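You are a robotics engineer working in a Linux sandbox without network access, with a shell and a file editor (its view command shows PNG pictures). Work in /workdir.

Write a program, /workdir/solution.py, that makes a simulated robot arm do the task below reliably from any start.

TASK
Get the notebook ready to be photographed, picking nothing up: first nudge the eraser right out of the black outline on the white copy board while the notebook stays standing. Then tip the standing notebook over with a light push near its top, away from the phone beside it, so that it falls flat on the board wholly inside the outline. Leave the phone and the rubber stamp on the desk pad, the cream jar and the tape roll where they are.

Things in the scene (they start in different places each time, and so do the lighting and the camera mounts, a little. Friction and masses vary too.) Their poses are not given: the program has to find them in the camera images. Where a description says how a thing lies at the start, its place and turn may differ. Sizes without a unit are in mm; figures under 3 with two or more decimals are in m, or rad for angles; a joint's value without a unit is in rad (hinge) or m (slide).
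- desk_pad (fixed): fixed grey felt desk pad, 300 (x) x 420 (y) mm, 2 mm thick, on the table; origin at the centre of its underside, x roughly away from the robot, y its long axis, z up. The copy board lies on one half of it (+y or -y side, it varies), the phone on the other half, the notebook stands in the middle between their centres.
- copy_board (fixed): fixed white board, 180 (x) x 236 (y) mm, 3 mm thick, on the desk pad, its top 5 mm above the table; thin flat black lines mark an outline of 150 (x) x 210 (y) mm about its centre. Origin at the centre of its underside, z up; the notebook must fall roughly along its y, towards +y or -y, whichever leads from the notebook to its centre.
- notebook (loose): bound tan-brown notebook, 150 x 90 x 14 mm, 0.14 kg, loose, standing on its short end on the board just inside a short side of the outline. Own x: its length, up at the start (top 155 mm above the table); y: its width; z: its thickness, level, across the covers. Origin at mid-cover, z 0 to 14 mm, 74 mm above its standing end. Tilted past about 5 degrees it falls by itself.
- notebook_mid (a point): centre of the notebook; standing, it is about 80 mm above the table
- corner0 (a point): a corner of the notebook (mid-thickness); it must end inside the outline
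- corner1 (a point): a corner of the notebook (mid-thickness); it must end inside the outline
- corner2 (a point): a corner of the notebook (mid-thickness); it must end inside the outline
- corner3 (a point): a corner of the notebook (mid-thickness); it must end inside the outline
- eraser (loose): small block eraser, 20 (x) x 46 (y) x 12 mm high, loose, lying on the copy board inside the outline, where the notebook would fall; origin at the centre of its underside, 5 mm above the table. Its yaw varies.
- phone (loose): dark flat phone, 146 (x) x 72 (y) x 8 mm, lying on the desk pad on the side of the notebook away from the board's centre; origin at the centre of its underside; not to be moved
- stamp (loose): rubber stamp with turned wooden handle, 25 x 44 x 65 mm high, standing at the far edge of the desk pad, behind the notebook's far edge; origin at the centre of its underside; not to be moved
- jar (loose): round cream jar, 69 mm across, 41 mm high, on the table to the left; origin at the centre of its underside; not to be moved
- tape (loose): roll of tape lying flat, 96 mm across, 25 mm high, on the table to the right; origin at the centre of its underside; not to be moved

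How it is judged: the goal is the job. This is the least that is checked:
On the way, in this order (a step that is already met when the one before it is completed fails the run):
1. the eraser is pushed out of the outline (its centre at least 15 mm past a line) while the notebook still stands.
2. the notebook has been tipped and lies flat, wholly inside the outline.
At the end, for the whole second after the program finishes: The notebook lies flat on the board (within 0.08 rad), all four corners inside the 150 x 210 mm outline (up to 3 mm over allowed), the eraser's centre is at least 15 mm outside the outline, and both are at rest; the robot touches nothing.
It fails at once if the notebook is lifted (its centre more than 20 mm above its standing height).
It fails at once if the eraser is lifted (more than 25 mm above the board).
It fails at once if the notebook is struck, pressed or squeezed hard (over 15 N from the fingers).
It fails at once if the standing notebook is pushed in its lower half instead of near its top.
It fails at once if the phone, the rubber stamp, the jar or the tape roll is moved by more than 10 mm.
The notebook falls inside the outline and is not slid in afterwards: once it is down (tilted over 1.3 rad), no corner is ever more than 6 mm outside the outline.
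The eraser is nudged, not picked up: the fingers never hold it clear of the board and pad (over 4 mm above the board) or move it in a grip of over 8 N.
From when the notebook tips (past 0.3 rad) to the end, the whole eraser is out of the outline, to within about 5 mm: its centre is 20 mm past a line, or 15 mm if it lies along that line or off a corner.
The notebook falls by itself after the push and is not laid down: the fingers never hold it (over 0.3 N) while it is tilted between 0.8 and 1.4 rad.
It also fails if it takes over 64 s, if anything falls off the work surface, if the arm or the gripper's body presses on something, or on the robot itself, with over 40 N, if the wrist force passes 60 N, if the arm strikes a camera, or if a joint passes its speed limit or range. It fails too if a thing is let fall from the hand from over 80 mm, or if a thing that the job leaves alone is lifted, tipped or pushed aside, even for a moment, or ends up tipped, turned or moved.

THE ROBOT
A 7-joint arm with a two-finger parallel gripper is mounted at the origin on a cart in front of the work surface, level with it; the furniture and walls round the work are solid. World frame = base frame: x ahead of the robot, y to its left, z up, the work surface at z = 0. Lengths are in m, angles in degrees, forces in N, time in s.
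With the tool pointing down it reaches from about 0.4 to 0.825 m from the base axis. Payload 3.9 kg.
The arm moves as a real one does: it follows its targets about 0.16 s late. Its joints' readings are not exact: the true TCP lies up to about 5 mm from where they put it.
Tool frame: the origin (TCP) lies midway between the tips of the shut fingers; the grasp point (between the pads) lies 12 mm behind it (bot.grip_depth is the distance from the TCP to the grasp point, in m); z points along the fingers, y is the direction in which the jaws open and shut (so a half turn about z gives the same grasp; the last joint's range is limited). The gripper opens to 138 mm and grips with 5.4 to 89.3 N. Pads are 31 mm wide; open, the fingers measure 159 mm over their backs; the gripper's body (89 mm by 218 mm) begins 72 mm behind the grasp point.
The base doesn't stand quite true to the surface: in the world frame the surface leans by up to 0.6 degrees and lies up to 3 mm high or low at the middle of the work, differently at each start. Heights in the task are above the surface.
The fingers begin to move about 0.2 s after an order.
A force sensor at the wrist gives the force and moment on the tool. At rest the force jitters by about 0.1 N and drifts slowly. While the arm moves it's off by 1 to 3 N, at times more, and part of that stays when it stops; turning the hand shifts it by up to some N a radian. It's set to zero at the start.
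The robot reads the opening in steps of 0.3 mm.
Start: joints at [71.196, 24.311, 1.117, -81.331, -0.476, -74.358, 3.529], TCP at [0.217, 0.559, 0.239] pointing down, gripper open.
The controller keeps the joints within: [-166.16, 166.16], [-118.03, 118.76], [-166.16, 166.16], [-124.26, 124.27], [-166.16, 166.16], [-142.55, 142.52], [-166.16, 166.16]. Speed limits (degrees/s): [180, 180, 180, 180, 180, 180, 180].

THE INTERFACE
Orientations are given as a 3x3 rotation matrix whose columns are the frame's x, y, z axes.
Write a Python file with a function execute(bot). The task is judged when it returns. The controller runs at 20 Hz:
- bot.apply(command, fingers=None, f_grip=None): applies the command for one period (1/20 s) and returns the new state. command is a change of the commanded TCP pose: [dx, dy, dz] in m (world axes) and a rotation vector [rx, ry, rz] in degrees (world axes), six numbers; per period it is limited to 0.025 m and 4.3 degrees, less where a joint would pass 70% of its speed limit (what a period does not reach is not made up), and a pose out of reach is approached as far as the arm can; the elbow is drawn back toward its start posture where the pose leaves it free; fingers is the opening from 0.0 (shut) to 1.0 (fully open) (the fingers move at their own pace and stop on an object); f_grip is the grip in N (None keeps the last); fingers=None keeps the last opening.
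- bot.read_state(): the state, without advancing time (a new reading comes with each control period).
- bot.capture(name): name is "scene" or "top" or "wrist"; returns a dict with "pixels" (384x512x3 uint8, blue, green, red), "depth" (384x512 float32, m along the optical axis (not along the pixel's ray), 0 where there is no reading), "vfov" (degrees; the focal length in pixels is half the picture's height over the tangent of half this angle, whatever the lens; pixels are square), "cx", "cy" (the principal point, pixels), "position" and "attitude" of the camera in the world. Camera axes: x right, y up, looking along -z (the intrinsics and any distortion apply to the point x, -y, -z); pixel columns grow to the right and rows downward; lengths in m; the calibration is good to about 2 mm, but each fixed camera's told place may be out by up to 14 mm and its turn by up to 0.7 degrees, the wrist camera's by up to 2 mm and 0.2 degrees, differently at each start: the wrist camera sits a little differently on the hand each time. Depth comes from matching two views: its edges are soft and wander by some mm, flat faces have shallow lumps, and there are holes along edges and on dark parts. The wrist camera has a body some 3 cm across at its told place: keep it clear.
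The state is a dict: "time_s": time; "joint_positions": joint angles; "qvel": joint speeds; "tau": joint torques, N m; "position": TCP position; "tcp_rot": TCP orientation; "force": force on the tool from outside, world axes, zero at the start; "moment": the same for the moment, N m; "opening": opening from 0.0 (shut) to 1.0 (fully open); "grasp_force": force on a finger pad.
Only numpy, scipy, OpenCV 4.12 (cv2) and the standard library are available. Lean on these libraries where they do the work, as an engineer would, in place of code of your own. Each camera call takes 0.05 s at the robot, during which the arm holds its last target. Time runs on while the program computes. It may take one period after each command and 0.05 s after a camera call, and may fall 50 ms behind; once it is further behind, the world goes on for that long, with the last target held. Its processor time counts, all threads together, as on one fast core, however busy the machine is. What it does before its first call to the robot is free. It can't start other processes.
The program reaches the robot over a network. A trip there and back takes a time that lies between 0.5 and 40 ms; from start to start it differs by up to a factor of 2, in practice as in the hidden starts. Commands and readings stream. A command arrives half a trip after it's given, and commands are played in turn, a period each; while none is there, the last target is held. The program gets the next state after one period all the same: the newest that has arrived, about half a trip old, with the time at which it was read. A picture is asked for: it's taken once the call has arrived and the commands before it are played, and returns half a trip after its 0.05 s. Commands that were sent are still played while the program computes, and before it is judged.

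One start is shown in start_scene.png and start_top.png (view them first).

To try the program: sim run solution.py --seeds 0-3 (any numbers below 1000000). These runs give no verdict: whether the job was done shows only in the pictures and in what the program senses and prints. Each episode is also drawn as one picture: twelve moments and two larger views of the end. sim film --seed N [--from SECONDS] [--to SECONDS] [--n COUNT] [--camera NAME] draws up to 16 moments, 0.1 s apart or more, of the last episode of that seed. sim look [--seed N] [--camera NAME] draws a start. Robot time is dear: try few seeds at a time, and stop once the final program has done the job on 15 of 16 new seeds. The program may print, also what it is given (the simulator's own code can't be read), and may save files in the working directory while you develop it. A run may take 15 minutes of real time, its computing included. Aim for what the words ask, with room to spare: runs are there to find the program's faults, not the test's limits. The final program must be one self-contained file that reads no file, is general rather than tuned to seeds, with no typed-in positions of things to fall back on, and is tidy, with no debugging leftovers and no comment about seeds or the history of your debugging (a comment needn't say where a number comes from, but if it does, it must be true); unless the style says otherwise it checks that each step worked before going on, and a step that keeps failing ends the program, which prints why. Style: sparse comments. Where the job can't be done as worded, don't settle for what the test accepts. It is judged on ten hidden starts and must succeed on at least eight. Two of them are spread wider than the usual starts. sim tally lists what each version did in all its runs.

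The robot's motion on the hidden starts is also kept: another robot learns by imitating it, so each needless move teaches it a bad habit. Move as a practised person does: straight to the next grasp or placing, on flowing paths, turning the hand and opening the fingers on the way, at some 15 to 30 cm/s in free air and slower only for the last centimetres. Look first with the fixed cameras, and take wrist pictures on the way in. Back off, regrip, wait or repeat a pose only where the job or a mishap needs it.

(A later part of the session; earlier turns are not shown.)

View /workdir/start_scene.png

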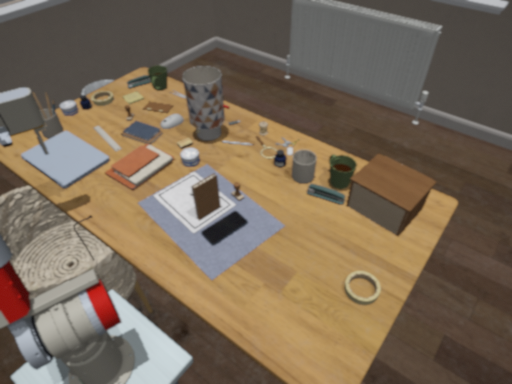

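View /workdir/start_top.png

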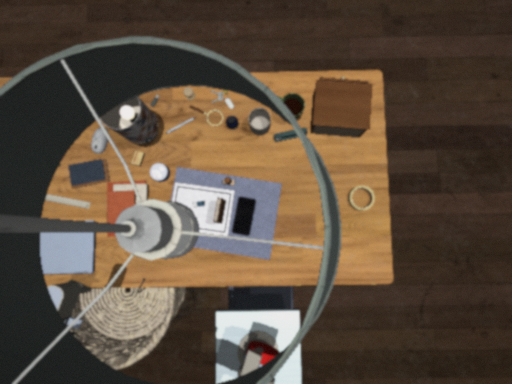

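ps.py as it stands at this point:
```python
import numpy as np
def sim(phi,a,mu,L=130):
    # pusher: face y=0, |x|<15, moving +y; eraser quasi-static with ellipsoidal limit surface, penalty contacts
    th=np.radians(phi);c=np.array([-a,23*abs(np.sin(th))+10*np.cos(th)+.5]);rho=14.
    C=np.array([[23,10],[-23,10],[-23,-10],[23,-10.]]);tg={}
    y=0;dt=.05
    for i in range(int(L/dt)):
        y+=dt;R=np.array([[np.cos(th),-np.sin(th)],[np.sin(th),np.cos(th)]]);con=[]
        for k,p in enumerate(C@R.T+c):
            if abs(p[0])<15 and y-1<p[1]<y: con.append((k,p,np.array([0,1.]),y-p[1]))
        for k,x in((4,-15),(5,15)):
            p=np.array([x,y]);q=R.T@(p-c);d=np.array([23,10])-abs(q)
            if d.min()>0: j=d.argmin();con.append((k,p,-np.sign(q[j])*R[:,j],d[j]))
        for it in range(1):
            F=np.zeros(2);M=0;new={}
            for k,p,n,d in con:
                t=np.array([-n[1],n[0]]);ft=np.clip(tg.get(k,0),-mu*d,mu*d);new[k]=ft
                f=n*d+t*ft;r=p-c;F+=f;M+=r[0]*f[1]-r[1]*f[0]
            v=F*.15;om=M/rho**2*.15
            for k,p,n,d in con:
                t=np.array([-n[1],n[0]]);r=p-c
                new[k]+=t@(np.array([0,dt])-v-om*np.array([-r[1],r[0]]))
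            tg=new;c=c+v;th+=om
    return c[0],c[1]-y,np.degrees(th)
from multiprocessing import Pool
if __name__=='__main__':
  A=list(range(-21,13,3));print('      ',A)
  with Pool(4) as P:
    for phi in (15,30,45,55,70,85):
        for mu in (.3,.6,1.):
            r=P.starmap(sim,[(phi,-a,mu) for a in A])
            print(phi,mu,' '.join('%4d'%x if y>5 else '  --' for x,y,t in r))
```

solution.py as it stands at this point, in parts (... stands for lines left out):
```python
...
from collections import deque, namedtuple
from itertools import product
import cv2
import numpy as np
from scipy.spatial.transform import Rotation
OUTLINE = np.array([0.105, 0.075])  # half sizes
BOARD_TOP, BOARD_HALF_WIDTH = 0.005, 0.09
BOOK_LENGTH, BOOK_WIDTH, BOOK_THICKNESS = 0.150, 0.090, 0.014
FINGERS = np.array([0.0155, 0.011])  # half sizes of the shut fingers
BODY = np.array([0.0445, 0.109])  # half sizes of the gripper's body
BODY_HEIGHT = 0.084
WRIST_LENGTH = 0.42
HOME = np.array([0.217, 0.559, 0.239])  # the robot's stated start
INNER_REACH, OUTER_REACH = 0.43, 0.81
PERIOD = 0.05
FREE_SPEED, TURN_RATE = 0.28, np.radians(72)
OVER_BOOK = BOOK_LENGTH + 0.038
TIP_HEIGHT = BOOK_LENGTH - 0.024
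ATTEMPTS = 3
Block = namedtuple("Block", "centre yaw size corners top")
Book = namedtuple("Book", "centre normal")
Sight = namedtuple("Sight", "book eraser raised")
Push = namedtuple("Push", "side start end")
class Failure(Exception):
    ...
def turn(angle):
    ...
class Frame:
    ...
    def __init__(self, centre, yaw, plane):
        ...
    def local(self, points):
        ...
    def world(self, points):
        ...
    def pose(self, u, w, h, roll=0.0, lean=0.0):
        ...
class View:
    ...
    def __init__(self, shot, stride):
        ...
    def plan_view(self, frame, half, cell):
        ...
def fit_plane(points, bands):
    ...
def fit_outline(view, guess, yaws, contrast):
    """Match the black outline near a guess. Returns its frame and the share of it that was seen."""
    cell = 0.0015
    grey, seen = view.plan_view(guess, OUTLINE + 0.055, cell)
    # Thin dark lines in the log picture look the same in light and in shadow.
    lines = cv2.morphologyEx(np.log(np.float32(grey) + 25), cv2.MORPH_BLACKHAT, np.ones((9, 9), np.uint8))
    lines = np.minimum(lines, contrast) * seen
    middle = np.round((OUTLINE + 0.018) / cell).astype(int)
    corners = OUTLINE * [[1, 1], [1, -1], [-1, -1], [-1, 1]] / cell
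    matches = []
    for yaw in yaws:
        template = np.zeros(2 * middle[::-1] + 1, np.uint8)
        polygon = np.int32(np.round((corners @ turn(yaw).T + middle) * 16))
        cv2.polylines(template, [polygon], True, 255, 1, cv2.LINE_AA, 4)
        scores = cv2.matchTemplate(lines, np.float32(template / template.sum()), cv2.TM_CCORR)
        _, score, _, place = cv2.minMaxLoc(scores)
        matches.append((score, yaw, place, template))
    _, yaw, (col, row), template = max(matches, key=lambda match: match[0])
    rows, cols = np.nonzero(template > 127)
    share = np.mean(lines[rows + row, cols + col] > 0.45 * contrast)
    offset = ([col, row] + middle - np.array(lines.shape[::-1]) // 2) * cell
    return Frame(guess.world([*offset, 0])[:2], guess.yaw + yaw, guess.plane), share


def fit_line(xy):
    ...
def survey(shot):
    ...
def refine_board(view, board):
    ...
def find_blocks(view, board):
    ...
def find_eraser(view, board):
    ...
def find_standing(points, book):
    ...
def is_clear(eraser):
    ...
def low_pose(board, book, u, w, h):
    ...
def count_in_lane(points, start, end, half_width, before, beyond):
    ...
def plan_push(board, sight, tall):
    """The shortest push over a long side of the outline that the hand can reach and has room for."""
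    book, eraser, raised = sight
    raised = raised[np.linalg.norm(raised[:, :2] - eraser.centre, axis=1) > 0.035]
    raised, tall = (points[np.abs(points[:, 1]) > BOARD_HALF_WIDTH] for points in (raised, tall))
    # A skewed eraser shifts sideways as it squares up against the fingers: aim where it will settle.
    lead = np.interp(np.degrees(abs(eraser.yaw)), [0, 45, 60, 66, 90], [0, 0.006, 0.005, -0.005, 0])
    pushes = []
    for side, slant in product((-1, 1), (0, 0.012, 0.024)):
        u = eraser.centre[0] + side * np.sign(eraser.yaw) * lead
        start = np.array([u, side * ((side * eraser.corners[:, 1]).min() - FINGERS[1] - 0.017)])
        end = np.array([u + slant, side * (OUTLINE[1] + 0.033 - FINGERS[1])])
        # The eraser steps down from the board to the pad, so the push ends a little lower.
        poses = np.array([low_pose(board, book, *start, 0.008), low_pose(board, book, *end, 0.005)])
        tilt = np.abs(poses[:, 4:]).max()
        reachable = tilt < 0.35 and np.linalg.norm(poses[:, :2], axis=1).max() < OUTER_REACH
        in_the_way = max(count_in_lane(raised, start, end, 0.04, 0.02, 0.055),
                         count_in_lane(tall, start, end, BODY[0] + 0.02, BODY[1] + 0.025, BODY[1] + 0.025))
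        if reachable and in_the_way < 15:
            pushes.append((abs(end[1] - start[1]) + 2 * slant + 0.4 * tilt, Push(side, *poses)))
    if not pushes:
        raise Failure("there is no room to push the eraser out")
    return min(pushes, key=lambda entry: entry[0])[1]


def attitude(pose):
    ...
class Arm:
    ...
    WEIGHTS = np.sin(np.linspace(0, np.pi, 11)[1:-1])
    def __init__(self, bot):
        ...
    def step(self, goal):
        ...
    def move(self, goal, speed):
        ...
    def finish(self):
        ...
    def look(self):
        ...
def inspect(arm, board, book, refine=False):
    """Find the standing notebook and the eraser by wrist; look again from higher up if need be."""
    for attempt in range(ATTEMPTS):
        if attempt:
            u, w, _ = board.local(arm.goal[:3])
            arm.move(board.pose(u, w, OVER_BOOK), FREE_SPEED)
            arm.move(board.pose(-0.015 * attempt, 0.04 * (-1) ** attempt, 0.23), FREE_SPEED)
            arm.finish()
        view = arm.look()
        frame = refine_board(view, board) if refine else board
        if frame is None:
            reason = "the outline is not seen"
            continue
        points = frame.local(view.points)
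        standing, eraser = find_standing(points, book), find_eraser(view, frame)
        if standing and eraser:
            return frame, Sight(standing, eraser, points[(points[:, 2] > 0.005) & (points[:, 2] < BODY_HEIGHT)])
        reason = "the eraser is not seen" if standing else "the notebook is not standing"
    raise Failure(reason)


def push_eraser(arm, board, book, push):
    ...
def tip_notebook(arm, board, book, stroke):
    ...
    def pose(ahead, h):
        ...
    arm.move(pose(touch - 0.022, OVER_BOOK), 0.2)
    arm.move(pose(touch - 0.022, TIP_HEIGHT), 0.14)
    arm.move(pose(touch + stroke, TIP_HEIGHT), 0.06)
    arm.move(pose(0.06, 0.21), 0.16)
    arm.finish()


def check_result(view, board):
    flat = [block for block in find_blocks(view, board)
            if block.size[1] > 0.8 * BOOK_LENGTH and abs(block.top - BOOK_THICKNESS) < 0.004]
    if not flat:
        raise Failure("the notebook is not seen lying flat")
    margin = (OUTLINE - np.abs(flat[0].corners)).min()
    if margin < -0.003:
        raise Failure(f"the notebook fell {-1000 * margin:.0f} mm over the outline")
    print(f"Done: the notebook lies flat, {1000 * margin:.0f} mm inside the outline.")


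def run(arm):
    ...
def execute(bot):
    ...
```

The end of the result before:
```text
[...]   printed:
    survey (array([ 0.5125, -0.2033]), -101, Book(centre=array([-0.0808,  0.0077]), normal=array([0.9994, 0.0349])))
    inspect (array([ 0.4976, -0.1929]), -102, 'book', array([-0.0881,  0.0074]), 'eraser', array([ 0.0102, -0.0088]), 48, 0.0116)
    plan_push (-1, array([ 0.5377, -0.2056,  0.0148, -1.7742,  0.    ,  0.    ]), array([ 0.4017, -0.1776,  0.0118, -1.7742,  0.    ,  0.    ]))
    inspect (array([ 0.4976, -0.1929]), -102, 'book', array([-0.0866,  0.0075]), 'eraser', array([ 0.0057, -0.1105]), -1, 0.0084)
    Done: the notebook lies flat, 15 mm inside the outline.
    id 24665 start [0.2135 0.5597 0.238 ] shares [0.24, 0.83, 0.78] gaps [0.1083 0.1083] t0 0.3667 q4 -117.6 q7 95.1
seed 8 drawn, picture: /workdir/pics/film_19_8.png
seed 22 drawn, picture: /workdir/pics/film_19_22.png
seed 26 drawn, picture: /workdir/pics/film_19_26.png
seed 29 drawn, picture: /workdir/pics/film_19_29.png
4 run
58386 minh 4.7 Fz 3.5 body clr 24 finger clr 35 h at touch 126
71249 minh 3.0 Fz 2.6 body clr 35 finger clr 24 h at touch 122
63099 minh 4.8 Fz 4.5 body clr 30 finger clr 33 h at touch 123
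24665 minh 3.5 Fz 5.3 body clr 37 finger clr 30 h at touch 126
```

```bash
cd /workdir; sed -i 's/range(-21,13,3)/range(-18,15,2)/; s/(15,30,45,55,70,85)/(50,55,60,64,68,75)/; s/(.3,.6,1.)/(.5,1.)/' ps.py; python3 ps.py
```

```text
       [-18, -16, -14, -12, -10, -8, -6, -4, -2, 0, 2, 4, 6, 8, 10, 12, 14]
50 0.5   --   --   --   --   -7   -5    6    8   10   12   14   --   --   --   --   --   --
50 1.0   --   --   -4   -2   -1    0    9   11   13   --   --   --   --   --   --   --   --
55 0.5   --   --   --   --   -8    6    8   10   12   14   --   --   --   --   --   --   --
55 1.0   --   --   --   -3   -1   10   12   14   23   --   --   --   --   --   --   --   --
60 0.5   --   --   --    6    6    9   11   13   15   --   --   --   --   --   --   --   --
60 1.0   --   --   --    8   10   12   14   20   --   --   --   --   --   --   --   --   --
64 0.5   --   --   --    6    8   10   12   14   18   21   24   --   --   --   --   --   --
64 1.0   --   --   --    9   11   13   16   20   23   25   --   --   --   --   --   --   --
68 0.5   --   --  -36  -32  -28  -23  -17  -13  -11   -9   -7   -5   -3   -1    0    2    4
68 1.0   --   --  -36  -32  -28  -23  -17  -13  -11   -9   -7   -5   -3   -1    0    2    4
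75 0.5   --   --   --   --  -36  -14  -12  -10   -8   -6   -4   -2    0    1    3    5    7
75 1.0   --   --   --   --  -36  -14  -12  -10   -8   -6   -4   -2    0    1    3    5    7
```

```bash
cd /workdir; python3 - <<'E'
s=open('solution.py').read()
s=s.replace("[0, 45, 60, 66, 90], [0, 0.006, 0.005, -0.005, 0]","[0, 45, 66, 67, 90], [0, 0.006, 0.0095, -0.008, 0]")
s=s.replace("OUTLINE + 0.055","OUTLINE + 0.066")
s=s.replace("""        points = frame.local(view.points)
        standing, eraser = find_standing(points, book), find_eraser(view, frame)
""","""        board, refine = frame, False
        points = board.local(view.points)
        standing, eraser = find_standing(points, book), find_eraser(view, board)
""").replace("return frame, Sight","return board, Sight")
s=s.replace("""def check_result(view, board):
    flat""","""def check_result(view, board):
    eraser = find_eraser(view, board)
    if eraser and not is_clear(eraser):
        raise Failure("the eraser is back at the outline")
    flat""")
open('solution.py','w').write(s)
E
cat solution.py; sim run solution.py --seeds 100-107
```

```text
"""Nudge the eraser out of the copy board's outline, then tip the notebook into it.

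Work is planned in the board's frame: u along the notebook's fall, w across it and
h above the board's top, from the outline's centre. Metres and radians throughout.
"""
from collections import deque, namedtuple
from itertools import product

import cv2
import numpy as np
from scipy.spatial.transform import Rotation

OUTLINE = np.array([0.105, 0.075])  # half sizes
BOARD_TOP, BOARD_HALF_WIDTH = 0.005, 0.09
BOOK_LENGTH, BOOK_WIDTH, BOOK_THICKNESS = 0.150, 0.090, 0.014
FINGERS = np.array([0.0155, 0.011])  # half sizes of the shut fingers
BODY = np.array([0.0445, 0.109])  # half sizes of the gripper's body
BODY_HEIGHT = 0.084
WRIST_LENGTH = 0.42
HOME = np.array([0.217, 0.559, 0.239])  # the robot's stated start
INNER_REACH, OUTER_REACH = 0.43, 0.81

PERIOD = 0.05
FREE_SPEED, TURN_RATE = 0.28, np.radians(72)
OVER_BOOK = BOOK_LENGTH + 0.038
TIP_HEIGHT = BOOK_LENGTH - 0.024
ATTEMPTS = 3

Block = namedtuple("Block", "centre yaw size corners top")
Book = namedtuple("Book", "centre normal")
Sight = namedtuple("Sight", "book eraser raised")
Push = namedtuple("Push", "side start end")


class Failure(Exception):
    """A step that could not be done."""


def turn(angle):
    return np.array([[np.cos(angle), -np.sin(angle)], [np.sin(angle), np.cos(angle)]])


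class Frame:
    """A frame lying in the plane z = a x + b y + c."""

    def __init__(self, centre, yaw, plane):
        self.centre, self.yaw, self.plane = np.asarray(centre), yaw, plane

    def local(self, points):
        xy = points[..., :2]
        h = points[..., 2] - xy @ self.plane[:2] - self.plane[2]
        return np.concatenate([(xy - self.centre) @ turn(self.yaw), h[..., None]], -1)

    def world(self, points):
        points = np.asarray(points, float)
        xy = points[..., :2] @ turn(self.yaw).T + self.centre
        z = points[..., 2] + xy @ self.plane[:2] + self.plane[2]
        return np.concatenate([xy, z[..., None]], -1)

    def pose(self, u, w, h, roll=0.0, lean=0.0):
        """A hand pose with the body's narrow side along u and the camera towards +u."""
        return np.r_[self.world([u, w, h]), self.yaw, roll, lean]


class View:
    """A picture and its point cloud, without the readings on the hand itself."""

    def __init__(self, shot, stride):
        self.pixels, self.depth = shot["pixels"], shot["depth"]
        self.origin, self.axes = np.array(shot["position"]), np.array(shot["attitude"])
        self.focal = self.depth.shape[0] / 2 / np.tan(np.radians(shot["vfov"]) / 2)
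        self.cx, self.cy = shot["cx"], shot["cy"]
        rows, cols = np.mgrid[:self.depth.shape[0]:stride, :self.depth.shape[1]:stride]
        depth = self.depth[::stride, ::stride]
        rays = np.stack([cols - self.cx, self.cy - rows, np.full(rows.shape, -self.focal)], -1)
        self.grid = (rays * (depth / self.focal)[..., None]) @ self.axes.T + self.origin
        self.valid = depth > 0.19
        self.points = self.grid[self.valid]

    def plan_view(self, frame, half, cell):
        """The grey picture on the frame's plane (columns u, rows w), and where that plane is seen."""
        size = tuple(2 * np.round(half / cell).astype(int) + 1)
        cells = np.array([[0, 0], [size[0] - 1, 0], [0, size[1] - 1], np.subtract(size, 1)])
        places = frame.world(np.c_[(cells - cells[3] / 2) * cell, np.zeros(4)])
        x, y, z = ((places - self.origin) @ self.axes).T
        pixels = np.c_[self.cx - self.focal * x / z, self.cy + self.focal * y / z]
        warp = cv2.getPerspectiveTransform(np.float32(pixels), np.float32(cells))
        grey = cv2.warpPerspective(cv2.cvtColor(self.pixels, cv2.COLOR_BGR2GRAY), warp, size)
        depth = cv2.warpPerspective(self.depth, warp, size, flags=cv2.INTER_NEAREST, borderValue=0.01)
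        expected = np.add.outer(np.linspace(-z[0], -z[2], size[1]), np.linspace(0, z[0] - z[1], size[0]))
        hidden = np.uint8((depth > 0) & (depth < expected - 0.02))
        return grey, cv2.dilate(hidden, np.ones((5, 5), np.uint8)) == 0


def fit_plane(points, bands):
    if len(points) < 100:
        raise Failure("the work surface is not in view")
    terms = np.c_[points[:, :2], np.ones(len(points))]
    plane = np.array([0.0, 0.0, np.median(points[:, 2])])
    for band in bands:
        near = np.abs(points[:, 2] - terms @ plane) < band
        plane = np.linalg.lstsq(terms[near], points[near, 2], rcond=None)[0]
    return plane


def fit_outline(view, guess, yaws, contrast):
    """Match the black outline near a guess. Returns its frame and the share of it that was seen."""
    cell = 0.0015
    grey, seen = view.plan_view(guess, OUTLINE + 0.066, cell)
    # Thin dark lines in the log picture look the same in light and in shadow.
    lines = cv2.morphologyEx(np.log(np.float32(grey) + 25), cv2.MORPH_BLACKHAT, np.ones((9, 9), np.uint8))
    lines = np.minimum(lines, contrast) * seen
    middle = np.round((OUTLINE + 0.018) / cell).astype(int)
    corners = OUTLINE * [[1, 1], [1, -1], [-1, -1], [-1, 1]] / cell
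    matches = []
    for yaw in yaws:
        template = np.zeros(2 * middle[::-1] + 1, np.uint8)
        polygon = np.int32(np.round((corners @ turn(yaw).T + middle) * 16))
        cv2.polylines(template, [polygon], True, 255, 1, cv2.LINE_AA, 4)
        scores = cv2.matchTemplate(lines, np.float32(template / template.sum()), cv2.TM_CCORR)
        _, score, _, place = cv2.minMaxLoc(scores)
        matches.append((score, yaw, place, template))
    _, yaw, (col, row), template = max(matches, key=lambda match: match[0])
    rows, cols = np.nonzero(template > 127)
    share = np.mean(lines[rows + row, cols + col] > 0.45 * contrast)
    offset = ([col, row] + middle - np.array(lines.shape[::-1]) // 2) * cell
    return Frame(guess.world([*offset, 0])[:2], guess.yaw + yaw, guess.plane), share


def fit_line(xy):
    """The unit normal of the line through the points, and the middle and length of their extent."""
    line = cv2.fitLine(np.float32(xy), cv2.DIST_L1, 0, 1e-4, 0.005).ravel().astype(float)
    along, point = line[:2], line[2:]
    ends = np.percentile((xy - point) @ along, [2, 98])
    return np.array([-along[1], along[0]]), point + along * ends.mean(), ends[1] - ends[0]


def survey(shot):
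    """From the scene camera: the board's frame, and in it the notebook and all that stands tall."""
    view = View(shot, 1)
    points = view.points
    points = points[(points[:, 0] > 0.25) & (np.hypot(points[:, 0], points[:, 1]) < 1.0)]
    table = fit_plane(points[np.abs(points[:, 2]) < 0.04][::9], (0.02, 0.01, 0.005))
    level = Frame((0, 0), 0, table + [0, 0, BOARD_TOP])
    heights = level.local(points)[:, 2]
    tall = points[heights > BODY_HEIGHT - 0.014]
    high = level.local(points[(heights > BOOK_LENGTH - 0.022) & (heights < 0.3)])
    if not len(high):
        raise Failure("nothing as tall as the notebook is in view")
    cells = ((high[:, :2] - high[:, :2].min(0)) / 0.01).astype(int)
    grid = np.zeros(cells.max(0) + 1, np.uint8)
    grid[tuple(cells.T)] = 1
    count, labels = cv2.connectedComponents(grid)
    labels = labels[tuple(cells.T)]
    found = []
    for label in range(1, count):
        top = high[labels == label]
        if len(top) < 30 or abs(np.percentile(top[:, 2], 95) - BOOK_LENGTH) > 0.015:
            continue
        normal, centre, width = fit_line(top[:, :2])
        if abs(width - BOOK_WIDTH) > 0.04:
            continue
        for fall in (normal, -normal):
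            guess = Frame(centre + fall * (OUTLINE[0] - 0.02), np.arctan2(fall[1], fall[0]), level.plane)
            board, share = fit_outline(view, guess, np.radians(np.arange(-14, 15, 2)), 0.08)
            book = Book((centre - board.centre) @ turn(board.yaw), fall @ turn(board.yaw))
            found.append((share, board, book))
    share, board, book = max(found, key=lambda entry: entry[0], default=(0, None, None))
    if share < 0.3:
        raise Failure("no notebook standing in an outline was found")
    return board, book, board.local(tall)


def refine_board(view, board):
    """The board's frame as the wrist camera sees it, or None."""
    local = board.local(view.points[::5])
    inner = (np.abs(local[:, :2]) < OUTLINE - 0.015).all(1) & (np.abs(local[:, 2]) < 0.025)
    plane = fit_plane(view.points[::5][inner], (0.005, 0.002))
    guess = Frame(board.centre, board.yaw, plane)
    board, share = fit_outline(view, guess, np.radians(np.arange(-3, 4)), 0.5)
    return board if share > 0.45 else None


def find_blocks(view, board):
    """The low things on and beside the board, as rectangles."""
    local = board.local(view.grid)
    u, w, h = np.moveaxis(local, -1, 0)
    mask = view.valid & (h > 0.006) & (h < 0.026) & (np.abs(u) < 0.16) & (np.abs(w) < 0.17)
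    count, labels, stats, _ = cv2.connectedComponentsWithStats(np.uint8(mask))
    blocks = []
    for label in np.flatnonzero(stats[1:count, cv2.CC_STAT_AREA] > 60) + 1:
        points = local[labels == label]
        top = np.median(points[:, 2])
        box = cv2.minAreaRect(np.float32(points[np.abs(points[:, 2] - top) < 0.003, :2]))
        yaw = np.radians(box[2] + (90 if box[1][0] < box[1][1] else 0))
        yaw = (yaw + np.pi / 2) % np.pi - np.pi / 2
        blocks.append(Block(np.array(box[0]), yaw, np.sort(box[1]), cv2.boxPoints(box), top))
    return blocks


def find_eraser(view, board):
    for block in find_blocks(view, board):
        width = 0.020 if block.top < 0.0145 else 0.012  # it may have rolled onto its side
        if (np.abs(block.size - [width, 0.046]) < 0.006).all() and block.centre[0] > -0.06:
            return block
    return None


def find_standing(points, book):
    """The standing notebook, its place along the fall corrected from its near cover, or None."""
    offset = points[:, :2] - book.centre
    ahead = offset @ book.normal
    cover = (np.abs(ahead) < 0.025) & (np.abs(offset[:, 1]) < BOOK_WIDTH / 2) & (points[:, 2] > 0.025)
    if cover.sum() < 100:
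        return None
    return Book(book.centre + book.normal * (np.median(ahead[cover]) - BOOK_THICKNESS / 2), book.normal)


def is_clear(eraser):
    past = np.abs(eraser.centre) - OUTLINE
    axis = past.argmax()
    return past[axis] > 0.024 and np.abs(eraser.corners[:, axis]).min() > OUTLINE[axis] + 0.003


def low_pose(board, book, u, w, h):
    """A pose at the board, tilted outwards if too near the base and away from the notebook if close to it."""
    xy = board.world([u, w, 0])[:2]
    radius = np.linalg.norm(xy)
    outward = xy @ turn(board.yaw)[:, 1] / radius
    roll = -max(INNER_REACH - radius, 0) / WRIST_LENGTH / outward
    cover = book.centre[0] + BOOK_THICKNESS / 2 + abs(book.normal[1]) * BOOK_WIDTH / 2
    lean = max(cover + BODY[0] + 0.025 - u, 0) / BODY_HEIGHT
    return board.pose(u, w, h + 0.5 * FINGERS @ np.abs([lean, roll]), roll, lean)


def count_in_lane(points, start, end, half_width, before, beyond):
    """How many points lie in a lane across the board, from start to end and a little further."""
    along = (points[:, 1] - start[1]) * np.sign(end[1] - start[1])
    length = abs(end[1] - start[1])
    middle = np.interp(along, [0, length], [start[0], end[0]])
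    return np.sum((np.abs(points[:, 0] - middle) < half_width) & (along > -before) & (along < length + beyond))


def plan_push(board, sight, tall):
    """The shortest push over a long side of the outline that the hand can reach and has room for."""
    book, eraser, raised = sight
    raised = raised[np.linalg.norm(raised[:, :2] - eraser.centre, axis=1) > 0.035]
    raised, tall = (points[np.abs(points[:, 1]) > BOARD_HALF_WIDTH] for points in (raised, tall))
    # A skewed eraser shifts sideways as it squares up against the fingers: aim where it will settle.
    lead = np.interp(np.degrees(abs(eraser.yaw)), [0, 45, 66, 67, 90], [0, 0.006, 0.0095, -0.008, 0])
    pushes = []
    for side, slant in product((-1, 1), (0, 0.012, 0.024)):
        u = eraser.centre[0] + side * np.sign(eraser.yaw) * lead
        start = np.array([u, side * ((side * eraser.corners[:, 1]).min() - FINGERS[1] - 0.017)])
        end = np.array([u + slant, side * (OUTLINE[1] + 0.033 - FINGERS[1])])
        # The eraser steps down from the board to the pad, so the push ends a little lower.
        poses = np.array([low_pose(board, book, *start, 0.008), low_pose(board, book, *end, 0.005)])
        tilt = np.abs(poses[:, 4:]).max()
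        reachable = tilt < 0.35 and np.linalg.norm(poses[:, :2], axis=1).max() < OUTER_REACH
        in_the_way = max(count_in_lane(raised, start, end, 0.04, 0.02, 0.055),
                         count_in_lane(tall, start, end, BODY[0] + 0.02, BODY[1] + 0.025, BODY[1] + 0.025))
        if reachable and in_the_way < 15:
            pushes.append((abs(end[1] - start[1]) + 2 * slant + 0.4 * tilt, Push(side, *poses)))
    if not pushes:
        raise Failure("there is no room to push the eraser out")
    return min(pushes, key=lambda entry: entry[0])[1]


def attitude(pose):
    return Rotation.from_euler("ZXY", pose[3:]) * Rotation.from_euler("x", np.pi)


class Arm:
    """Streams straight legs through a smoothing window, so that they blend into one another.

    A pose is x, y, z, yaw, roll, lean.
    """

    WEIGHTS = np.sin(np.linspace(0, np.pi, 11)[1:-1])

    def __init__(self, bot):
        self.bot = bot
        state = bot.read_state()
        # Commands add up from the commanded start, which the arm at rest misses by some millimetres.
        at_home = np.linalg.norm(state["position"] - HOME) < 0.015
        yaw = np.arctan2(state["tcp_rot"][1, 0], state["tcp_rot"][0, 0])
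        self.goal = np.r_[HOME if at_home else state["position"], yaw, 0, 0]
        self.window = deque([self.goal] * len(self.WEIGHTS), len(self.WEIGHTS))
        self.sent = self.goal

    def step(self, goal):
        self.goal = goal
        self.window.append(goal)
        pose = np.average(self.window, 0, self.WEIGHTS)
        rotation = (attitude(pose) * attitude(self.sent).inv()).as_rotvec(degrees=True)
        self.bot.apply(np.r_[pose[:3] - self.sent[:3], rotation], fingers=0.0, f_grip=10.0)
        self.sent = pose

    def move(self, goal, speed):
        change = goal - self.goal
        duration = max(np.linalg.norm(change[:3]) / speed, np.linalg.norm(change[3:]) / TURN_RATE)
        for pose in np.linspace(self.goal, goal, max(int(np.ceil(duration / PERIOD)), 1) + 1)[1:]:
            self.step(pose)

    def finish(self):
        for _ in self.WEIGHTS:
            self.step(self.goal)

    def look(self):
        return View(self.bot.capture("wrist"), 2)


def inspect(arm, board, book, refine=False):
    """Find the standing notebook and the eraser by wrist; look again from higher up if need be."""
    for attempt in range(ATTEMPTS):
        if attempt:
            u, w, _ = board.local(arm.goal[:3])
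            arm.move(board.pose(u, w, OVER_BOOK), FREE_SPEED)
            arm.move(board.pose(-0.015 * attempt, 0.04 * (-1) ** attempt, 0.23), FREE_SPEED)
            arm.finish()
        view = arm.look()
        frame = refine_board(view, board) if refine else board
        if frame is None:
            reason = "the outline is not seen"
            continue
        board, refine = frame, False
        points = board.local(view.points)
        standing, eraser = find_standing(points, book), find_eraser(view, board)
        if standing and eraser:
            return board, Sight(standing, eraser, points[(points[:, 2] > 0.005) & (points[:, 2] < BODY_HEIGHT)])
        reason = "the eraser is not seen" if standing else "the notebook is not standing"
    raise Failure(reason)


def push_eraser(arm, board, book, push):
    """Push the eraser out and rise towards the notebook's top."""
    up = np.array([0, 0, 1, 0, 0, 0])
    back = np.r_[turn(board.yaw) @ [0, -push.side], 0, 0, 0, 0]
    arm.move(push.start + 0.09 * up, 0.22)
    arm.move(push.start + 0.02 * up, 0.18)
    arm.move(push.start, 0.05)
    arm.move(push.end, 0.075)
    arm.move(push.end + 0.005 * back + 0.003 * up, 0.03)
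    arm.move(push.end + 0.025 * back + 0.095 * up, 0.22)
    arm.move(board.pose(book.centre[0] + 0.05, book.centre[1] + push.side * 0.03, OVER_BOOK), 0.2)


def tip_notebook(arm, board, book, stroke):
    """Reach over the notebook, push it past its balance near the top and draw up out of the way."""
    def pose(ahead, h):
        return board.pose(*(book.centre + book.normal * ahead), h)

    touch = -BOOK_THICKNESS / 2 - FINGERS[0]
    arm.move(pose(touch - 0.022, OVER_BOOK), 0.2)
    arm.move(pose(touch - 0.022, TIP_HEIGHT), 0.14)
    arm.move(pose(touch + stroke, TIP_HEIGHT), 0.06)
    arm.move(pose(0.06, 0.21), 0.16)
    arm.finish()


def check_result(view, board):
    eraser = find_eraser(view, board)
    if eraser and not is_clear(eraser):
        raise Failure("the eraser is back at the outline")
    flat = [block for block in find_blocks(view, board)
            if block.size[1] > 0.8 * BOOK_LENGTH and abs(block.top - BOOK_THICKNESS) < 0.004]
    if not flat:
        raise Failure("the notebook is not seen lying flat")
    margin = (OUTLINE - np.abs(flat[0].corners)).min()
    if margin < -0.003:
        raise Failure(f"the notebook fell {-1000 * margin:.0f} mm over the outline")
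    print(f"Done: the notebook lies flat, {1000 * margin:.0f} mm inside the outline.")


def run(arm):
    board, book, tall = survey(arm.bot.capture("scene"))
    arm.move(board.pose(-0.01, 0, 0.23), FREE_SPEED)
    arm.move(board.pose(-0.01, 0, 0.175), 0.14)
    board, sight = inspect(arm, board, book, refine=True)

    for _ in range(ATTEMPTS):
        push_eraser(arm, board, sight.book, plan_push(board, sight, tall))
        _, sight = inspect(arm, board, sight.book)
        if is_clear(sight.eraser):
            break
    else:
        raise Failure("the eraser will not leave the outline")

    book = sight.book
    for attempt in range(ATTEMPTS):
        tip_notebook(arm, board, book, 0.035 + 0.01 * attempt)
        view = arm.look()
        book = find_standing(board.local(view.points), book)
        if book is None:
            return check_result(view, board)
    raise Failure("the notebook will not tip")


def execute(bot):
    arm = Arm(bot)
    try:
        run(arm)
    except Failure as failure:
        arm.finish()
        print(f"Stopped: {failure}.")
seed 100: ran (11.89 s, 0.16 s of it while the program computed)
  peaks (forces smoothed over 0.04 s; joint_speed as a share of its limit): {'wrist_N': 3.04, 'joint_speed': 0.18}
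  printed:
    Done: the notebook lies flat, 23 mm inside the outline.
seed 101: ran (12.35 s, 0.32 s of it while the program computed)
  peaks (forces smoothed over 0.04 s; joint_speed as a share of its limit): {'wrist_N': 3.06, 'joint_speed': 0.18}
  printed:
    Done: the notebook lies flat, 16 mm inside the outline.
seed 102: ran (11.94 s, 0.28 s of it while the program computed)
  peaks (forces smoothed over 0.04 s; joint_speed as a share of its limit): {'wrist_N': 3.13, 'joint_speed': 0.21}
  printed:
    Done: the notebook lies flat, 20 mm inside the outline.
seed 103: ran (11.44 s, 0.23 s of it while the program computed)
  peaks (forces smoothed over 0.04 s; joint_speed as a share of its limit): {'wrist_N': 3.07, 'joint_speed': 0.29}
  printed:
    Done: the notebook lies flat, 9 mm inside the outline.
seed 104: ran (11.52 s, 0.27 s of it while the program computed)
  peaks (forces smoothed over 0.04 s; joint_speed as a share of its limit): {'wrist_N': 2.69, 'joint_speed': 0.2}
  printed:
    Done: the notebook lies flat, 19 mm inside the outline.
seed 105: ran (12.24 s, 0.18 s of it while the program computed)
  peaks (forces smoothed over 0.04 s; joint_speed as a share of its limit): {'wrist_N': 3.72, 'joint_speed': 0.18}
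  printed:
    Done: the notebook lies flat, 22 mm inside the outline.
seed 106: ran (11.47 s, 0.18 s of it while the program computed)
  peaks (forces smoothed over 0.04 s; joint_speed as a share of its limit): {'wrist_N': 3.13, 'joint_speed': 0.24}
  printed:
    Done: the notebook lies flat, 15 mm inside the outline.
seed 107: ran (12.17 s, 0.25 s of it while the program computed)
  peaks (forces smoothed over 0.04 s; joint_speed as a share of its limit): {'wrist_N': 3.11, 'joint_speed': 0.18}
  printed:
    Done: the notebook lies flat, 12 mm inside the outline.
seed 100 drawn, picture: /workdir/pics/film_27_100.png
seed 101 drawn, picture: /workdir/pics/film_27_101.png
seed 102 drawn, picture: /workdir/pics/film_27_102.png
seed 103 drawn, picture: /workdir/pics/film_27_103.png
seed 104 drawn, picture: /workdir/pics/film_27_104.png
seed 105 drawn, picture: /workdir/pics/film_27_105.png
seed 106 drawn, picture: /workdir/pics/film_27_106.png
seed 107 drawn, picture: /workdir/pics/film_27_107.png
8 run
```

```bash
cd /workdir; python3 - <<'E'
s=open('solution.py').read()
a=s.index("def find_eraser");b=s.index("def find_standing")
s=s[:a]+'''def find_eraser(view, board):
    points = board.local(view.points)
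    above = points[(points[:, 2] > 0.03) & (points[:, 2] < 0.075), :2]
    for block in sorted(find_blocks(view, board), key=lambda block: np.linalg.norm(block.centre)):
        width = 0.020 if block.top < 0.0145 else 0.012  # it may have rolled onto its side
        fits = (np.abs(block.size - [width, 0.046]) < 0.006).all() and block.centre[0] > -OUTLINE[0]
        # The stamp's foot is of much the same size, but carries a handle.
        if fits and np.sum(np.linalg.norm(above - block.centre, axis=1) < 0.02) < 40:
            return block
    return None


'''+s[b:]
s=s.replace("""            return board, Sight(standing, eraser, points[(points[:, 2] > 0.005) & (points[:, 2] < BODY_HEIGHT)])
""","""            raised = points[(points[:, 2] > 0.005) & (points[:, 2] < BODY_HEIGHT)]
            return board, Sight(standing, eraser, raised)
""")
open('solution.py','w').write(s)
E
python3 - <<'E'
import pickle,glob
from solution import *
np.set_printoptions(precision=3,suppress=True)
for f in glob.glob('d/r*.pkl'):
    o=pickle.load(open(f,'rb'));b,bk,_=survey(o['shots'][0][1]);b=refine_board(View(o['shots'][1][1],2),b)
    out=[]
    for n,c in o['shots'][1:]:
        v=View(c,2);p=b.local(v.points);ab=p[(p[:,2]>.03)&(p[:,2]<.075),:2]
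        out.append((find_eraser(v,b) is not None,[(int(k.centre[0]*1e3),int((np.linalg.norm(ab-k.centre,axis=1)<.02).sum())) for k in find_blocks(v,b) if (abs(k.size-[.02,.046])<.008).all()]))
    fl=[k for k in find_blocks(v,b) if k.size[1]>.12][0]
    print(out,'| standing yaw',np.degrees(np.arcsin(bk.normal[1])).round(),'flat',np.degrees(fl.yaw).round(1),fl.centre)
E
sim film --seed 103 --from 8.2 --to 10.4 --n 12 --camera wrist
```

View /workdir/pics/part_0_103.png

```text
[(True, [(-1, 0), (-106, 175)]), (True, [(0, 0), (-107, 30)]), (True, [(0, 0), (-106, 165)])] | standing yaw -2.0 flat -3.1 [-0.002  0.002]
[(True, [(2, 0), (-83, 158)]), (True, [(8, 0), (-81, 229)]), (True, [(8, 0), (-82, 170)])] | standing yaw -2.0 flat 0.2 [-0.006  0.006]
[(True, [(3, 0), (-88, 155)]), (True, [(-2, 0), (-89, 192)]), (True, [(-2, 0), (-87, 176)])] | standing yaw -2.0 flat -1.4 [0.003 0.004]
[(True, [(-1, 0), (-67, 168)]), (True, [(-1, 0)]), (True, [(-2, 0), (-67, 185)])] | standing yaw 4.0 flat 2.8 [-0.002  0.   ]
[(True, [(-4, 0), (-70, 147)]), (True, [(-4, 0), (-72, 293)]), (True, [(-4, 0), (-70, 182)])] | standing yaw -6.0 flat -3.8 [ 0.006 -0.011]
[(True, [(10, 0)]), (True, [(5, 0), (-85, 250)]), (True, [(3, 0), (-85, 172)])] | standing yaw 2.0 flat 3.6 [-0.003  0.011]
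[(True, [(-2, 0), (-89, 157)]), (True, [(-3, 0), (-84, 236)]), (True, [(-2, 0), (-83, 174)])] | standing yaw 2.0 flat 2.7 [0.    0.005]
[(True, [(6, 0), (-77, 163)]), (True, [(-1, 0), (-76, 277)]), (True, [(-1, 0), (-78, 189)])] | standing yaw 6.0 flat 3.3 [-0.003  0.008]
[(True, [(5, 0), (-84, 165)]), (True, [(1, 0), (-85, 231)]), (True, [(1, 0), (-84, 176)])] | standing yaw -2.0 flat -3.2 [-0.001  0.002]
[(True, [(5, 0), (-88, 151)]), (True, [(7, 0)]), (True, [(7, 0), (-88, 165)])] | standing yaw 2.0 flat 1.7 [-0.    -0.006]
picture: /workdir/pics/part_1_103.png
```

```text
The path /workdir/pics/part_0_103.png does not exist. Please provide a valid path.
```

View /workdir/pics/part_1_103.png

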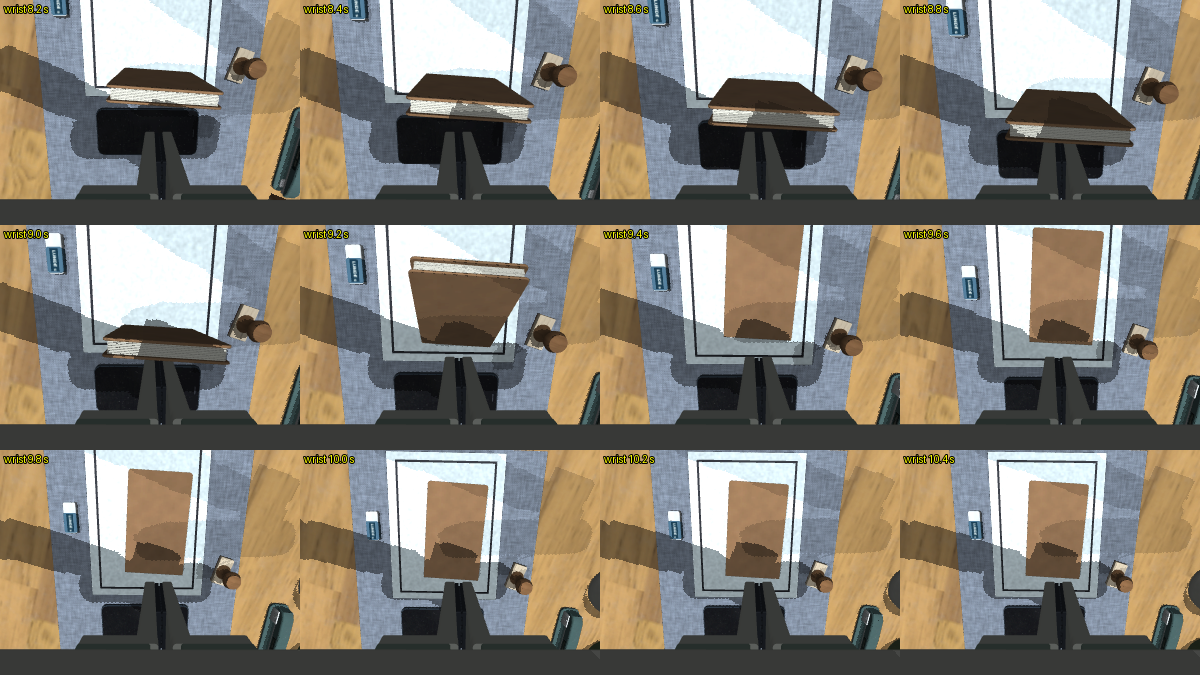

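```bash
cd /workdir; sed -i 's/axis=1) < 0.02) < 40:/axis=1) < 0.02) < 20:/' solution.py; sim run solution.py --seeds 200-215 > o.txt; grep -v -e printed -e drawn o.txt | sed 's/(forces.*limit)//' ; python3 - <<'E'
import re,cv2,numpy as np
fs=re.findall(r'picture: (\S+)',open('o.txt').read());print(len(fs))
ims=[cv2.resize(cv2.imread(f)[675:,:600],(480,360),interpolation=cv2.INTER_AREA) for f in fs]
while len(ims)%4: ims.append(ims[0]*0)
cv2.imwrite('a.png',np.vstack([np.hstack(ims[i:i+4]) for i in range(0,len(ims),4)]))
E
sim tally
```

View /workdir/a.png

```text
seed 200: ran (11.22 s, 0.13 s of it while the program computed)
  peaks : {'wrist_N': 2.88, 'joint_speed': 0.19}
    Done: the notebook lies flat, 14 mm inside the outline.
seed 201: ran (11.25 s, 0.19 s of it while the program computed)
  peaks : {'wrist_N': 3.13, 'joint_speed': 0.26}
    Done: the notebook lies flat, 20 mm inside the outline.
seed 202: ran (12.35 s, 0.13 s of it while the program computed)
  peaks : {'wrist_N': 3.06, 'joint_speed': 0.18}
    Done: the notebook lies flat, 15 mm inside the outline.
seed 203: ran (11.85 s, 0.34 s of it while the program computed)
  peaks : {'wrist_N': 4.22, 'joint_speed': 0.2}
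    Done: the notebook lies flat, 20 mm inside the outline.
seed 204: ran (10.99 s, 0.17 s of it while the program computed)
  peaks : {'wrist_N': 3.42, 'joint_speed': 0.18}
    Done: the notebook lies flat, 22 mm inside the outline.
seed 205: ran (11.89 s, 0.13 s of it while the program computed)
  peaks : {'wrist_N': 2.92, 'joint_speed': 0.2}
    Done: the notebook lies flat, 18 mm inside the outline.
seed 206: ran (12.22 s, 0.27 s of it while the program computed)
  peaks : {'wrist_N': 3.11, 'joint_speed': 0.21}
    Done: the notebook lies flat, 22 mm inside the outline.
seed 207: ran (11.81 s, 0.15 s of it while the program computed)
  peaks : {'wrist_N': 3.3, 'joint_speed': 0.19}
    Done: the notebook lies flat, 19 mm inside the outline.
seed 208: ran (12.0 s, 0.15 s of it while the program computed)
  peaks : {'wrist_N': 3.42, 'joint_speed': 0.18}
    Done: the notebook lies flat, 26 mm inside the outline.
seed 209: ran (11.53 s, 0.17 s of it while the program computed)
  peaks : {'wrist_N': 3.11, 'joint_speed': 0.26}
    Done: the notebook lies flat, 25 mm inside the outline.
seed 210: ran (12.57 s, 0.06 s of it while the program computed)
  peaks : {'wrist_N': 3.13, 'joint_speed': 0.17}
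    Done: the notebook lies flat, 15 mm inside the outline.
seed 211: ran (10.9 s, 0.26 s of it while the program computed)
  peaks : {'wrist_N': 3.49, 'joint_speed': 0.25}
    Done: the notebook lies flat, 27 mm inside the outline.
seed 212: ran (11.82 s, 0.18 s of it while the program computed)
  peaks : {'wrist_N': 2.7, 'joint_speed': 0.19}
    Done: the notebook lies flat, 27 mm inside the outline.
seed 213: ran (11.25 s, 0.18 s of it while the program computed)
  peaks : {'wrist_N': 3.43, 'joint_speed': 0.21}
    Done: the notebook lies flat, 27 mm inside the outline.
seed 214: ran (11.89 s, 0.16 s of it while the program computed)
  peaks : {'wrist_N': 2.95, 'joint_speed': 0.18}
    Done: the notebook lies flat, 28 mm inside the outline.
seed 215: ran (11.23 s, 0.23 s of it while the program computed)
  peaks : {'wrist_N': 2.11, 'joint_speed': 0.29}
    Done: the notebook lies flat, 22 mm inside the outline.
16 run
16
version 1, cap.py: 6 runs, on seeds 0-5; peak wrist force 3 N, highest fall 0 mm, largest shift of a thing to be left alone 0 mm
version 2, ex.py: 2 runs, on seeds 0,5; peak wrist force 3 N, highest fall 0 mm, largest shift of a thing to be left alone 0 mm
version 3, dev.py: 3 runs, on seeds 0,7,9; peak wrist force 3 N, highest fall 34 mm, largest shift of a thing to be left alone 0 mm
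version 4, dev.py: 4 runs, on seeds 1,9,11,16; peak wrist force 4 N, highest fall 30 mm, largest shift of a thing to be left alone 0 mm
version 5, dev.py: 4 runs, on seeds 8,22,26,29; peak wrist force 4 N, highest fall 32 mm, largest shift of a thing to be left alone 0 mm
version 6, solution.py: 8 runs, on seeds 100-107; peak wrist force 4 N, highest fall 34 mm, largest shift of a thing to be left alone 0 mm
version 7, solution.py as it stands: 16 runs, on seeds 200-215; peak wrist force 4 N, highest fall 37 mm, largest shift of a thing to be left alone 0 mm
```

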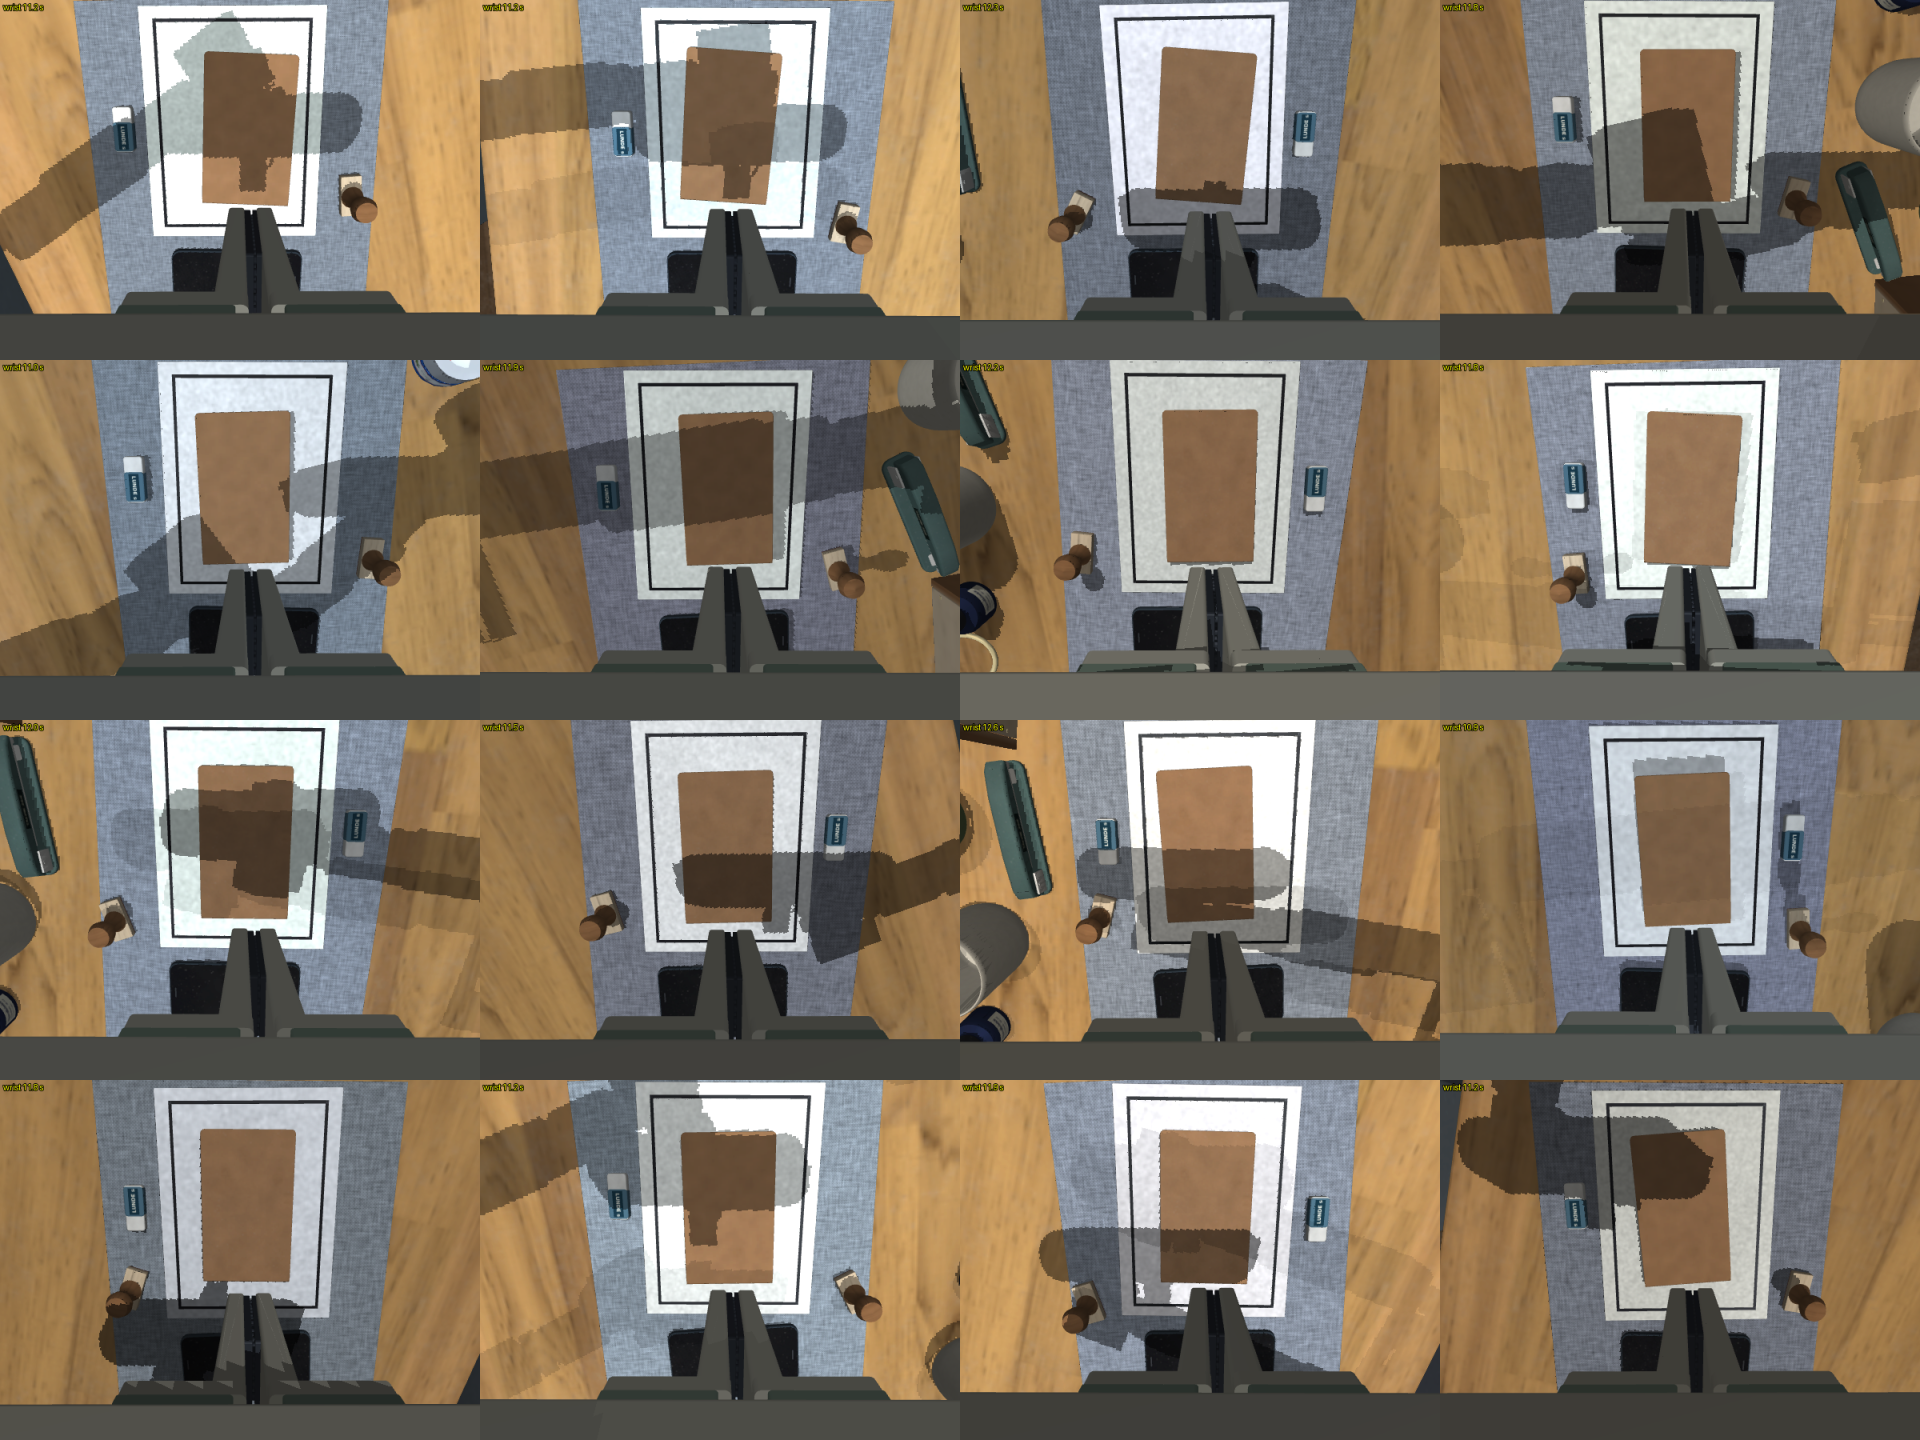

